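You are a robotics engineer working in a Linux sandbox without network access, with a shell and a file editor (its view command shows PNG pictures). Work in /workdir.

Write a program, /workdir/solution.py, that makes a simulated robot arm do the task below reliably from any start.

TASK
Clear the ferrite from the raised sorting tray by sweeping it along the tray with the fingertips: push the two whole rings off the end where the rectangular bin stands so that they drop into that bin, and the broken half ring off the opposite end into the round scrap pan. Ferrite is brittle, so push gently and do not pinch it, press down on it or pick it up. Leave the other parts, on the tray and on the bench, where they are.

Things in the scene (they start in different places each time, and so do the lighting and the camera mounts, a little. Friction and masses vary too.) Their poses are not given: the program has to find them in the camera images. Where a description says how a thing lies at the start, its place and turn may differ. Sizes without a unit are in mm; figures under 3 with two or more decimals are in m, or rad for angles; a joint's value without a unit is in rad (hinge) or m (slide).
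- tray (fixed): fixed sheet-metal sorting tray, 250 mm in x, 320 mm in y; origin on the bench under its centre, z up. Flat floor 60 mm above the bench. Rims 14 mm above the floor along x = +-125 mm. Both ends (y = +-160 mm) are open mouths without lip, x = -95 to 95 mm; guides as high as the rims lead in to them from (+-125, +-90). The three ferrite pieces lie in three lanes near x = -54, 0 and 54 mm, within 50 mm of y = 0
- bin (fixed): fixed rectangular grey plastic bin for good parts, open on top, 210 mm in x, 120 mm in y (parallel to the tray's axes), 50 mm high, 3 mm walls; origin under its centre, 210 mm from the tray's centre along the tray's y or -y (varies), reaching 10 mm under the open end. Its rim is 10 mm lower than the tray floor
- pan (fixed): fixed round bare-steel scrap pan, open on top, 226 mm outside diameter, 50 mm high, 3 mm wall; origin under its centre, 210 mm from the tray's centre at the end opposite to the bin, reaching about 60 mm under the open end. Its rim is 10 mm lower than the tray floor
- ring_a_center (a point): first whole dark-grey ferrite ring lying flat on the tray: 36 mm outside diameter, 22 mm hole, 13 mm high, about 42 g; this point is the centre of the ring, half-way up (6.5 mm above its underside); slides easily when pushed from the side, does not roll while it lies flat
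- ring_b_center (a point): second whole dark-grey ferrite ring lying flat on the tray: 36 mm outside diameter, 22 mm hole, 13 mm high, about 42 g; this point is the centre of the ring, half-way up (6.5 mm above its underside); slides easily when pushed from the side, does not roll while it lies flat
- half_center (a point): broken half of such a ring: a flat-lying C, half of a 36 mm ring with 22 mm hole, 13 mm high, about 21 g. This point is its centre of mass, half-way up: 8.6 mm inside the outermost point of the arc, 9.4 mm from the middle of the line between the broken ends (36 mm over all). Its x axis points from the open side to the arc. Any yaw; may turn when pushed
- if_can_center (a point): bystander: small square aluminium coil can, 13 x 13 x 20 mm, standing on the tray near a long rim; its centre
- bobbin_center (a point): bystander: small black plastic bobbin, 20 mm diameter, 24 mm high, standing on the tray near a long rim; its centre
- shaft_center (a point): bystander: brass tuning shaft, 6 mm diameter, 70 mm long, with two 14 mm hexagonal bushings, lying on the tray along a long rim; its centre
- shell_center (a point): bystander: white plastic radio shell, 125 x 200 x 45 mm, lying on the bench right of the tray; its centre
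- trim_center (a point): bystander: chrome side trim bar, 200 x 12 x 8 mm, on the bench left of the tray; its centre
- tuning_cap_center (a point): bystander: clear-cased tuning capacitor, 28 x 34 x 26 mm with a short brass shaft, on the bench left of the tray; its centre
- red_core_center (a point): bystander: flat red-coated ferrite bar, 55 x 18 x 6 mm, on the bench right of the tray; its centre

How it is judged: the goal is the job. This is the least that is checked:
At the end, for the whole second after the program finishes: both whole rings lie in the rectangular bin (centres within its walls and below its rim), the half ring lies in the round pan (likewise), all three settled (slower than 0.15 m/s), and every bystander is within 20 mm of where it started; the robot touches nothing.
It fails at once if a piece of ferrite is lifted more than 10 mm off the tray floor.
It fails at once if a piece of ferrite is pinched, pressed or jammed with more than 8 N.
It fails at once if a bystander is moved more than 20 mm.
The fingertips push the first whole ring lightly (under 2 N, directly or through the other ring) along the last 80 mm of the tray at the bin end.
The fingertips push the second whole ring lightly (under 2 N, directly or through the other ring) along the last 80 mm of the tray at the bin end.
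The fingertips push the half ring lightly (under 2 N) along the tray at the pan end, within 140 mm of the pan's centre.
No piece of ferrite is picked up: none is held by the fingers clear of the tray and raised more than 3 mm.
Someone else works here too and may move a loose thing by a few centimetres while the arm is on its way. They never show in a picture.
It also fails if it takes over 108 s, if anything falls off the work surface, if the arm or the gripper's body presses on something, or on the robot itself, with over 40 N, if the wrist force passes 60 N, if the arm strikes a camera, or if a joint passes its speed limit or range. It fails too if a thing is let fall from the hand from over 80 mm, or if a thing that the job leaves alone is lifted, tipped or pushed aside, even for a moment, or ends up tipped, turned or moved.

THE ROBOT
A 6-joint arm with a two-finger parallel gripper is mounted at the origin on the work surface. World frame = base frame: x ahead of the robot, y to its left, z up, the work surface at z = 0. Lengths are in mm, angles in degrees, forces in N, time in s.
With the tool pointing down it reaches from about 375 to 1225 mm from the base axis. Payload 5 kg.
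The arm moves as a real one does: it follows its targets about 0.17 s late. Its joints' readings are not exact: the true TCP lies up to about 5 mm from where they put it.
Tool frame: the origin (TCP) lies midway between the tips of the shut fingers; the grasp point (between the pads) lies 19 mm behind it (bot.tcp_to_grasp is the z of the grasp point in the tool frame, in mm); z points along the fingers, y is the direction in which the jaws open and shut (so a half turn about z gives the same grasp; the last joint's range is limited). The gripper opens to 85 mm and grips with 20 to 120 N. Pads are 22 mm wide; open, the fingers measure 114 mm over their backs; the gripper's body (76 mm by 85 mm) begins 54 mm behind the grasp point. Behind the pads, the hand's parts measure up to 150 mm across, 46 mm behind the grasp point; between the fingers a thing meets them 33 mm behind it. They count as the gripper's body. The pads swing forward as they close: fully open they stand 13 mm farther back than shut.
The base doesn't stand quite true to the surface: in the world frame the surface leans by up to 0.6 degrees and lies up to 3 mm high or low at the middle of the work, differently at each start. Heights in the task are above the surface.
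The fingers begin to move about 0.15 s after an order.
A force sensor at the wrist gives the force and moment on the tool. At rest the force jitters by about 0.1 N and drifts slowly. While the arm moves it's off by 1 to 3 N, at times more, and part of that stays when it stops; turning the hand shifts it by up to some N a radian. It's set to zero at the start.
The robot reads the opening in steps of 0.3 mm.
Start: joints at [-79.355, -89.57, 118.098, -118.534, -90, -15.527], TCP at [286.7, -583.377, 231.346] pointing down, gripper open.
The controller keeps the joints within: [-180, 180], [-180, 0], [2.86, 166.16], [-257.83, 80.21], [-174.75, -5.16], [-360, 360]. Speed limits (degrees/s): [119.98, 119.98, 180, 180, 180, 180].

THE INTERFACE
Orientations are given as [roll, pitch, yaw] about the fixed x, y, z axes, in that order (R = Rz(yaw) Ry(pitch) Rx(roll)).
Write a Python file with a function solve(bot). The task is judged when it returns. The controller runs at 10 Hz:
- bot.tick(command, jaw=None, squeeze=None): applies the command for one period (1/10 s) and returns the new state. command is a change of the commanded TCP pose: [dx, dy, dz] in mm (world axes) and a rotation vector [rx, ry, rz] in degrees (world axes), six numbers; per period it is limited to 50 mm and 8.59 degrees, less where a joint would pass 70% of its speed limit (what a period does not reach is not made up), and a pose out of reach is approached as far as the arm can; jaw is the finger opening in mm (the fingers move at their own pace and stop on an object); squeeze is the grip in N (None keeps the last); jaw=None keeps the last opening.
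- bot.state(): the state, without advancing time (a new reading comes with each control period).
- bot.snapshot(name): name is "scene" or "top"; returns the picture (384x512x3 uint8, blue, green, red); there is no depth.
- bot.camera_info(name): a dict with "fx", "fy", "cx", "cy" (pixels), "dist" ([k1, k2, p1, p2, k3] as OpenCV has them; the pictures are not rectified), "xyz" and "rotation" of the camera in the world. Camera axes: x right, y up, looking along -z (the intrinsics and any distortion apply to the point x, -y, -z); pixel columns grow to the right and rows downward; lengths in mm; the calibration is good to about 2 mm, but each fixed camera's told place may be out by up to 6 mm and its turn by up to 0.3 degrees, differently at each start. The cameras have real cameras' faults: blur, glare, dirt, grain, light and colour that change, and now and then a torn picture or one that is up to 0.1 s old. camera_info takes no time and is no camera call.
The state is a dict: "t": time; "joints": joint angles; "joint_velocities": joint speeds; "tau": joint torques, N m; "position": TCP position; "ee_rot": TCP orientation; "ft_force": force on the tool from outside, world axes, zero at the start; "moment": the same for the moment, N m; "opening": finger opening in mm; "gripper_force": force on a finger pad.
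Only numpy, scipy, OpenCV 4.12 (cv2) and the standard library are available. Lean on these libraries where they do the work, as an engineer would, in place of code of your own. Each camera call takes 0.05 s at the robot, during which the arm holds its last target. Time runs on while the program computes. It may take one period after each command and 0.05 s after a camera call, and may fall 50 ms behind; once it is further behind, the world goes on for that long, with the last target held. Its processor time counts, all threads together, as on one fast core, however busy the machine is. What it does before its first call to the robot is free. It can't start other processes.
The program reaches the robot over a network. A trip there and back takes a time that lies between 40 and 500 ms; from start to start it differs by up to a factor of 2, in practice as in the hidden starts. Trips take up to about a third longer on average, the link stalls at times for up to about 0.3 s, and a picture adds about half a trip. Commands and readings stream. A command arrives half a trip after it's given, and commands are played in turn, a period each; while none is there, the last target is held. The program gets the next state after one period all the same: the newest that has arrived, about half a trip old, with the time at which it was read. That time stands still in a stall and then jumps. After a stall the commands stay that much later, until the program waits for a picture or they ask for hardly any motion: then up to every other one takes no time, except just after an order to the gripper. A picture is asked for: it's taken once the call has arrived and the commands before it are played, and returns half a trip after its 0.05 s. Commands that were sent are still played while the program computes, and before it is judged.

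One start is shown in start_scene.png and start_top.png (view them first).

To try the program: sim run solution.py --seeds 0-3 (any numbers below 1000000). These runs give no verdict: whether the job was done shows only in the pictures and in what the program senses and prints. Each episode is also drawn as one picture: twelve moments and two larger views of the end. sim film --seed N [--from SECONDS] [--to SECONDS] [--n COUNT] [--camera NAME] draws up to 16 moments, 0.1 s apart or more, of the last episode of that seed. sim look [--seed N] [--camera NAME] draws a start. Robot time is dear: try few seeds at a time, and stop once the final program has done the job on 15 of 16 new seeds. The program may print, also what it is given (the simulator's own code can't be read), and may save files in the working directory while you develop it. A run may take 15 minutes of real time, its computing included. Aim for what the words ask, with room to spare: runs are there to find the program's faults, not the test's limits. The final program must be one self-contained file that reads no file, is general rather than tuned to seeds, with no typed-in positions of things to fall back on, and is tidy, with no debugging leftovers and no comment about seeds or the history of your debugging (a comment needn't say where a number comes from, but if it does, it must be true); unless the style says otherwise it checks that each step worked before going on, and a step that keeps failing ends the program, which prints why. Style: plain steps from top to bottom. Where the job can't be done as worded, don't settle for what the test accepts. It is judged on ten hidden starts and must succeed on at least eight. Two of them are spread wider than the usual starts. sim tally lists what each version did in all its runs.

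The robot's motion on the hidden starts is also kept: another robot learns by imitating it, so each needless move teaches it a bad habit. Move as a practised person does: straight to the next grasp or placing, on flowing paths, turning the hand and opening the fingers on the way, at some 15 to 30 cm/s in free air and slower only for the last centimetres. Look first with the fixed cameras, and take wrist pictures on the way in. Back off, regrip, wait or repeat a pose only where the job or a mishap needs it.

View /workdir/start_scene.png

View /workdir/start_top.png

```bash
cd /workdir; ls -la; sim --help; sim run --help; sim look --help; sim film --help; nproc; python3 -c "import cv2,scipy;print(cv2.__version__,scipy.__version__)"
```

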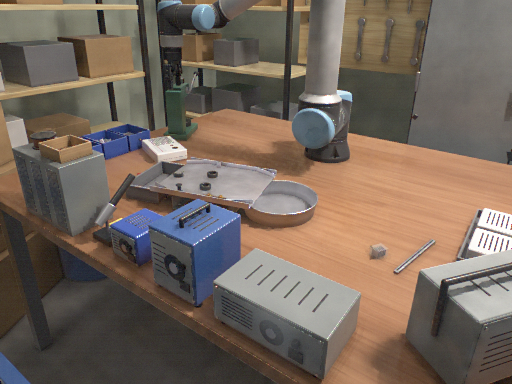

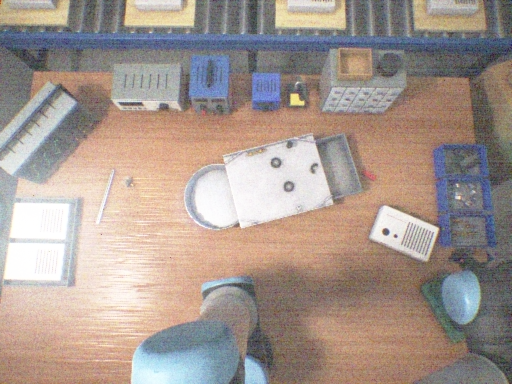

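```text
total 700
drwxr-xr-x  3 agent agent   4096 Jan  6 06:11 .
drwxr-xr-x 23 root  root    4096 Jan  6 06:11 ..
drwxr-xr-x  2 agent agent   4096 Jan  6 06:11 pics
-rw-r--r--  1 agent agent 319251 Jan  1  1970 start_scene.png
-rw-r--r--  1 agent agent 381283 Jan  1  1970 start_top.png
usage: sim [-h] {run,look,film,tally} ...

positional arguments:
  {run,look,film,tally}

options:
  -h, --help            show this help message and exit
usage: sim run [-h] [--seeds SEEDS] [--film] program

positional arguments:
  program

options:
  -h, --help     show this help message and exit
  --seeds SEEDS
  --film
usage: sim look [-h] [--seed SEED] [--camera CAMERA]

options:
  -h, --help       show this help message and exit
  --seed SEED
  --camera CAMERA
usage: sim film [-h] [--seed SEED] [--from START] [--to STOP] [--n N]
                [--camera CAMERA]

options:
  -h, --help       show this help message and exit
  --seed SEED
  --from START
  --to STOP
  --n N
  --camera CAMERA
4
4.12.0 1.16.1
```

```bash
cd /workdir; mkdir -p data; cat > grab.py <<'E'
import numpy as np, cv2, pickle, time, os
def solve(bot):
    info={n:bot.camera_info(n) for n in ("top","scene")}
    print(info); print(bot.state(), bot.tcp_to_grasp, [a for a in dir(bot) if a[0]!='_'])
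    ims={n:[] for n in info}
    for i in range(4):
        for n in info:
            ims[n].append(bot.snapshot(n))
        print(bot.state()['t'])
    k=int(abs(info['top']['xyz'][0]*1000))
    pickle.dump((info,ims),open(f'/workdir/data/g{k}.pkl','wb'))
    print(k)
E
sim run grab.py --seeds 0-5; ls data pics
```

```text
seed 0: ran (5.43 s)
  peaks (forces smoothed over 0.04 s; joint_speed as a share of its limit): {'wrist_N': 0.06, 'joint_speed': 0.0}
  printed:
    {'top': {'fx': 347.368, 'fy': 346.91200000000003, 'cx': 255.436, 'cy': 190.284, 'dist': array([-0.05131,  0.06301, -0.00028,  0.00131, -0.0217 ]), 'xyz': array([ 319.85823988,  -32.21700113, 1195.23066966]), 'rotation': array([ 11.03803241,   0.22002429, -90.4176475 ])}, 'scene': {'fx': 391.672, 'fy': 391.672, 'cx': 253.02800000000002, 'cy': 173.652, 'dist': array([0., 0., 0., 0., 0.]), 'xyz': array([1404.7195903 ,  652.88311782,  605.79681659]), 'rotation': array([ 63.962672  ,  -0.75903497, 127.46909076])}}
    {'t': 0.0, 'joints': array([ -79.35478685,  -89.57054883,  118.09830046, -118.53346777,
            -90.00023771,  -15.52748645]), 'joint_velocities': array([ 0.07694662, -0.04760151, -0.17220936, -0.045289  , -0.12263353,
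           -0.00407619]), 'tau': array([-2.00684905e-01, -4.18247457e+01, -4.17049187e+01, -4.13944901e+00,
           -1.03690229e-02,  5.52183811e-03]), 'position': array([ 286.69801761, -583.37517603,  231.34408136]), 'ee_rot': array([ 1.79998241e+02, -5.44388262e-03, -6.38273003e+01]), 'ft_force': array([0., 0., 0.]), 'moment': array([-2.96223688e-05, -4.16796192e-04,  2.52124351e-04]), 'gripper_force': 0.0, 'opening': 85.273} -18.700000000000003 ['PlanningError', 'camera_info', 'snapshot', 'state', 'tcp_to_grasp', 'tick']
    0.8917
    1.9417
    2.9667
    3.975
    319858
seed 1: ran (5.23 s)
  peaks (forces smoothed over 0.04 s; joint_speed as a share of its limit): {'wrist_N': 0.05, 'joint_speed': 0.0}
  printed:
    {'top': {'fx': 347.368, 'fy': 346.91200000000003, 'cx': 255.436, 'cy': 190.284, 'dist': array([-0.05131,  0.06301, -0.00028,  0.00131, -0.0217 ]), 'xyz': array([ 312.20651604,  -14.3259025 , 1215.36679085]), 'rotation': array([ 11.03502739,   0.47770818, -92.39801376])}, 'scene': {'fx': 391.672, 'fy': 391.672, 'cx': 253.02800000000002, 'cy': 173.652, 'dist': array([0., 0., 0., 0., 0.]), 'xyz': array([1412.01415155,  635.13568143,  553.39290042]), 'rotation': array([ 65.51531804,  -0.69702851, 126.1681914 ])}}
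    {'t': 0.0, 'joints': array([ -79.3546203 ,  -89.57040864,  118.09808212, -118.53361794,
            -90.00018996,  -15.52707838]), 'joint_velocities': array([-0.03494654,  0.03759452, -0.15619167,  0.01436025,  0.11704078,
            0.12849494]), 'tau': array([ 3.38959391e-01, -4.21810876e+01, -4.15968603e+01, -4.12801163e+00,
            2.38257719e-02,  1.30866216e-02]), 'position': array([ 286.70051012, -583.37727305,  231.34523268]), 'ee_rot': array([ 1.79998226e+02, -5.67666081e-03, -6.38275418e+01]), 'ft_force': array([0., 0., 0.]), 'moment': array([0.0048309 , 0.00322042, 0.00182034]), 'gripper_force': 0.0, 'opening': 85.273} -18.700000000000003 ['PlanningError', 'camera_info', 'snapshot', 'state', 'tcp_to_grasp', 'tick']
    0.8167
    1.8167
    2.8083
    3.7917
    312206
seed 2: ran (6.72 s)
  peaks (forces smoothed over 0.04 s; joint_speed as a share of its limit): {'wrist_N': 0.04, 'joint_speed': 0.0}
  printed:
    {'top': {'fx': 347.368, 'fy': 346.91200000000003, 'cx': 255.436, 'cy': 190.284, 'dist': array([-0.05131,  0.06301, -0.00028,  0.00131, -0.0217 ]), 'xyz': array([ 311.43175401,   -6.49033121, 1218.07394316]), 'rotation': array([ 11.34131932,  -1.20609082, -89.18007283])}, 'scene': {'fx': 391.672, 'fy': 391.672, 'cx': 253.02800000000002, 'cy': 173.652, 'dist': array([0., 0., 0., 0., 0.]), 'xyz': array([1422.88344261,  658.32154843,  590.97694872]), 'rotation': array([ 64.38180353,   1.03966509, 127.3487508 ])}}
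    {'t': 0.0, 'joints': array([ -79.35442041,  -89.57040526,  118.0981797 , -118.53346348,
            -90.00036432,  -15.52694782]), 'joint_velocities': array([-0.04892037, -0.06690595,  0.11052883,  0.03174434,  0.10900264,
           -0.12510534]), 'tau': array([-3.21894975e-01, -4.17812506e+01, -4.17281512e+01, -4.14152752e+00,
           -1.33656934e-02, -1.01889885e-02]), 'position': array([ 286.70135733, -583.37472881,  231.34381332]), 'ee_rot': array([ 1.79998126e+02, -5.38389144e-03, -6.38274725e+01]), 'ft_force': array([0., 0., 0.]), 'moment': array([-7.41598707e-05,  7.01824934e-04,  5.29241587e-04]), 'gripper_force': 0.0, 'opening': 85.273} -18.700000000000003 ['PlanningError', 'camera_info', 'snapshot', 'state', 'tcp_to_grasp', 'tick']
    1.1417
    2.5167
    3.8667
    5.2167
    311431
seed 3: ran (5.12 s)
  peaks (forces smoothed over 0.04 s; joint_speed as a share of its limit): {'wrist_N': 0.04, 'joint_speed': 0.0}
  printed:
    {'top': {'fx': 347.368, 'fy': 346.91200000000003, 'cx': 255.436, 'cy': 190.284, 'dist': array([-0.05131,  0.06301, -0.00028,  0.00131, -0.0217 ]), 'xyz': array([ 314.52025439,  -18.33960306, 1215.41618274]), 'rotation': array([ 10.09870809,   0.51823449, -88.67117801])}, 'scene': {'fx': 391.672, 'fy': 391.672, 'cx': 253.02800000000002, 'cy': 173.652, 'dist': array([0., 0., 0., 0., 0.]), 'xyz': array([1417.28400525,  645.26194443,  594.96692479]), 'rotation': array([ 63.97118094,   0.63968321, 127.1137306 ])}}
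    {'t': 0.0, 'joints': array([ -79.35455471,  -89.57043175,  118.09802149, -118.5334977 ,
            -89.99998632,  -15.52716622]), 'joint_velocities': array([-0.09547575,  0.08101869,  0.00795109,  0.12351843, -0.02045391,
           -0.08799226]), 'tau': array([-4.61127193e-01, -4.22100174e+01, -4.16080514e+01, -4.11472201e+00,
           -2.17989249e-02, -2.10621053e-03]), 'position': array([ 286.70218453, -583.37672168,  231.34589132]), 'ee_rot': array([ 1.79998432e+02, -5.69600389e-03, -6.38273884e+01]), 'ft_force': array([0., 0., 0.]), 'moment': array([-0.0038031 ,  0.00059567,  0.0028992 ]), 'gripper_force': 0.0, 'opening': 85.273} -18.700000000000003 ['PlanningError', 'camera_info', 'snapshot', 'state', 'tcp_to_grasp', 'tick']
    0.8
    1.7417
    2.7
    3.6667
    314520
seed 4: ran (5.4 s)
  peaks (forces smoothed over 0.04 s; joint_speed as a share of its limit): {'wrist_N': 0.06, 'joint_speed': 0.0}
  printed:
    {'top': {'fx': 347.368, 'fy': 346.91200000000003, 'cx': 255.436, 'cy': 190.284, 'dist': array([-0.05131,  0.06301, -0.00028,  0.00131, -0.0217 ]), 'xyz': array([ 310.36874348,  -25.94301478, 1221.35465728]), 'rotation': array([ 11.26915937,  -0.27046173, -84.65023119])}, 'scene': {'fx': 391.672, 'fy': 391.672, 'cx': 253.02800000000002, 'cy': 173.652, 'dist': array([0., 0., 0., 0., 0.]), 'xyz': array([1424.15353629,  673.07680484,  582.75478347]), 'rotation': array([ 65.82958269,   0.30967057, 126.37273977])}}
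    {'t': 0.0, 'joints': array([ -79.35458661,  -89.57039955,  118.09813852, -118.53336864,
            -90.00016292,  -15.52716801]), 'joint_velocities': array([-0.00134003,  0.04759453, -0.04494495, -0.05575935, -0.06503593,
            0.02139055]), 'tau': array([ 2.97265048e-01, -4.23269454e+01, -4.15722191e+01, -4.12156937e+00,
           -7.42374859e-03, -7.54544157e-03]), 'position': array([ 286.70065374, -583.37530294,  231.34399907]), 'ee_rot': array([ 1.79998336e+02, -5.38059766e-03, -6.38274185e+01]), 'ft_force': array([0., 0., 0.]), 'moment': array([ 0.00067464, -0.0012618 ,  0.00590462]), 'gripper_force': 0.0, 'opening': 85.273} -18.700000000000003 ['PlanningError', 'camera_info', 'snapshot', 'state', 'tcp_to_grasp', 'tick']
    0.9167
    1.9333
    2.9333
    3.95
    310368
seed 5: ran (5.61 s)
  peaks (forces smoothed over 0.04 s; joint_speed as a share of its limit): {'wrist_N': 0.02, 'joint_speed': 0.0}
  printed:
    {'top': {'fx': 347.368, 'fy': 346.91200000000003, 'cx': 255.436, 'cy': 190.284, 'dist': array([-0.05131,  0.06301, -0.00028,  0.00131, -0.0217 ]), 'xyz': array([ 312.32180309,  -13.49691724, 1203.9510434 ]), 'rotation': array([ 10.81332436,  -0.45059269, -90.91757711])}, 'scene': {'fx': 391.672, 'fy': 391.672, 'cx': 253.02800000000002, 'cy': 173.652, 'dist': array([0., 0., 0., 0., 0.]), 'xyz': array([1411.05125293,  638.9910478 ,  590.03556575]), 'rotation': array([ 64.81732337,  -1.62837912, 128.30856806])}}
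    {'t': 0.0, 'joints': array([ -79.35455522,  -89.5705665 ,  118.0980912 , -118.53372212,
            -90.00013519,  -15.52738043]), 'joint_velocities': array([ 0.04323179,  0.1615164 , -0.04239813, -0.1562834 ,  0.04885965,
           -0.00170045]), 'tau': array([-3.24737098e-01, -4.16683624e+01, -4.17881000e+01, -4.13364523e+00,
           -2.64643795e-02,  6.50858442e-03]), 'position': array([ 286.70150041, -583.37719032,  231.34707792]), 'ee_rot': array([ 1.79998211e+02, -5.93503374e-03, -6.38271747e+01]), 'ft_force': array([0., 0., 0.]), 'moment': array([-0.00568255, -0.00199862, -0.0004848 ]), 'gripper_force': 0.0, 'opening': 85.273} -18.700000000000003 ['PlanningError', 'camera_info', 'snapshot', 'state', 'tcp_to_grasp', 'tick']
    0.8917
    1.975
    3.05
    4.15
    312321
6 run
data:
g310368.pkl
g311431.pkl
g312206.pkl
g312321.pkl
g314520.pkl
g319858.pkl

pics:
```

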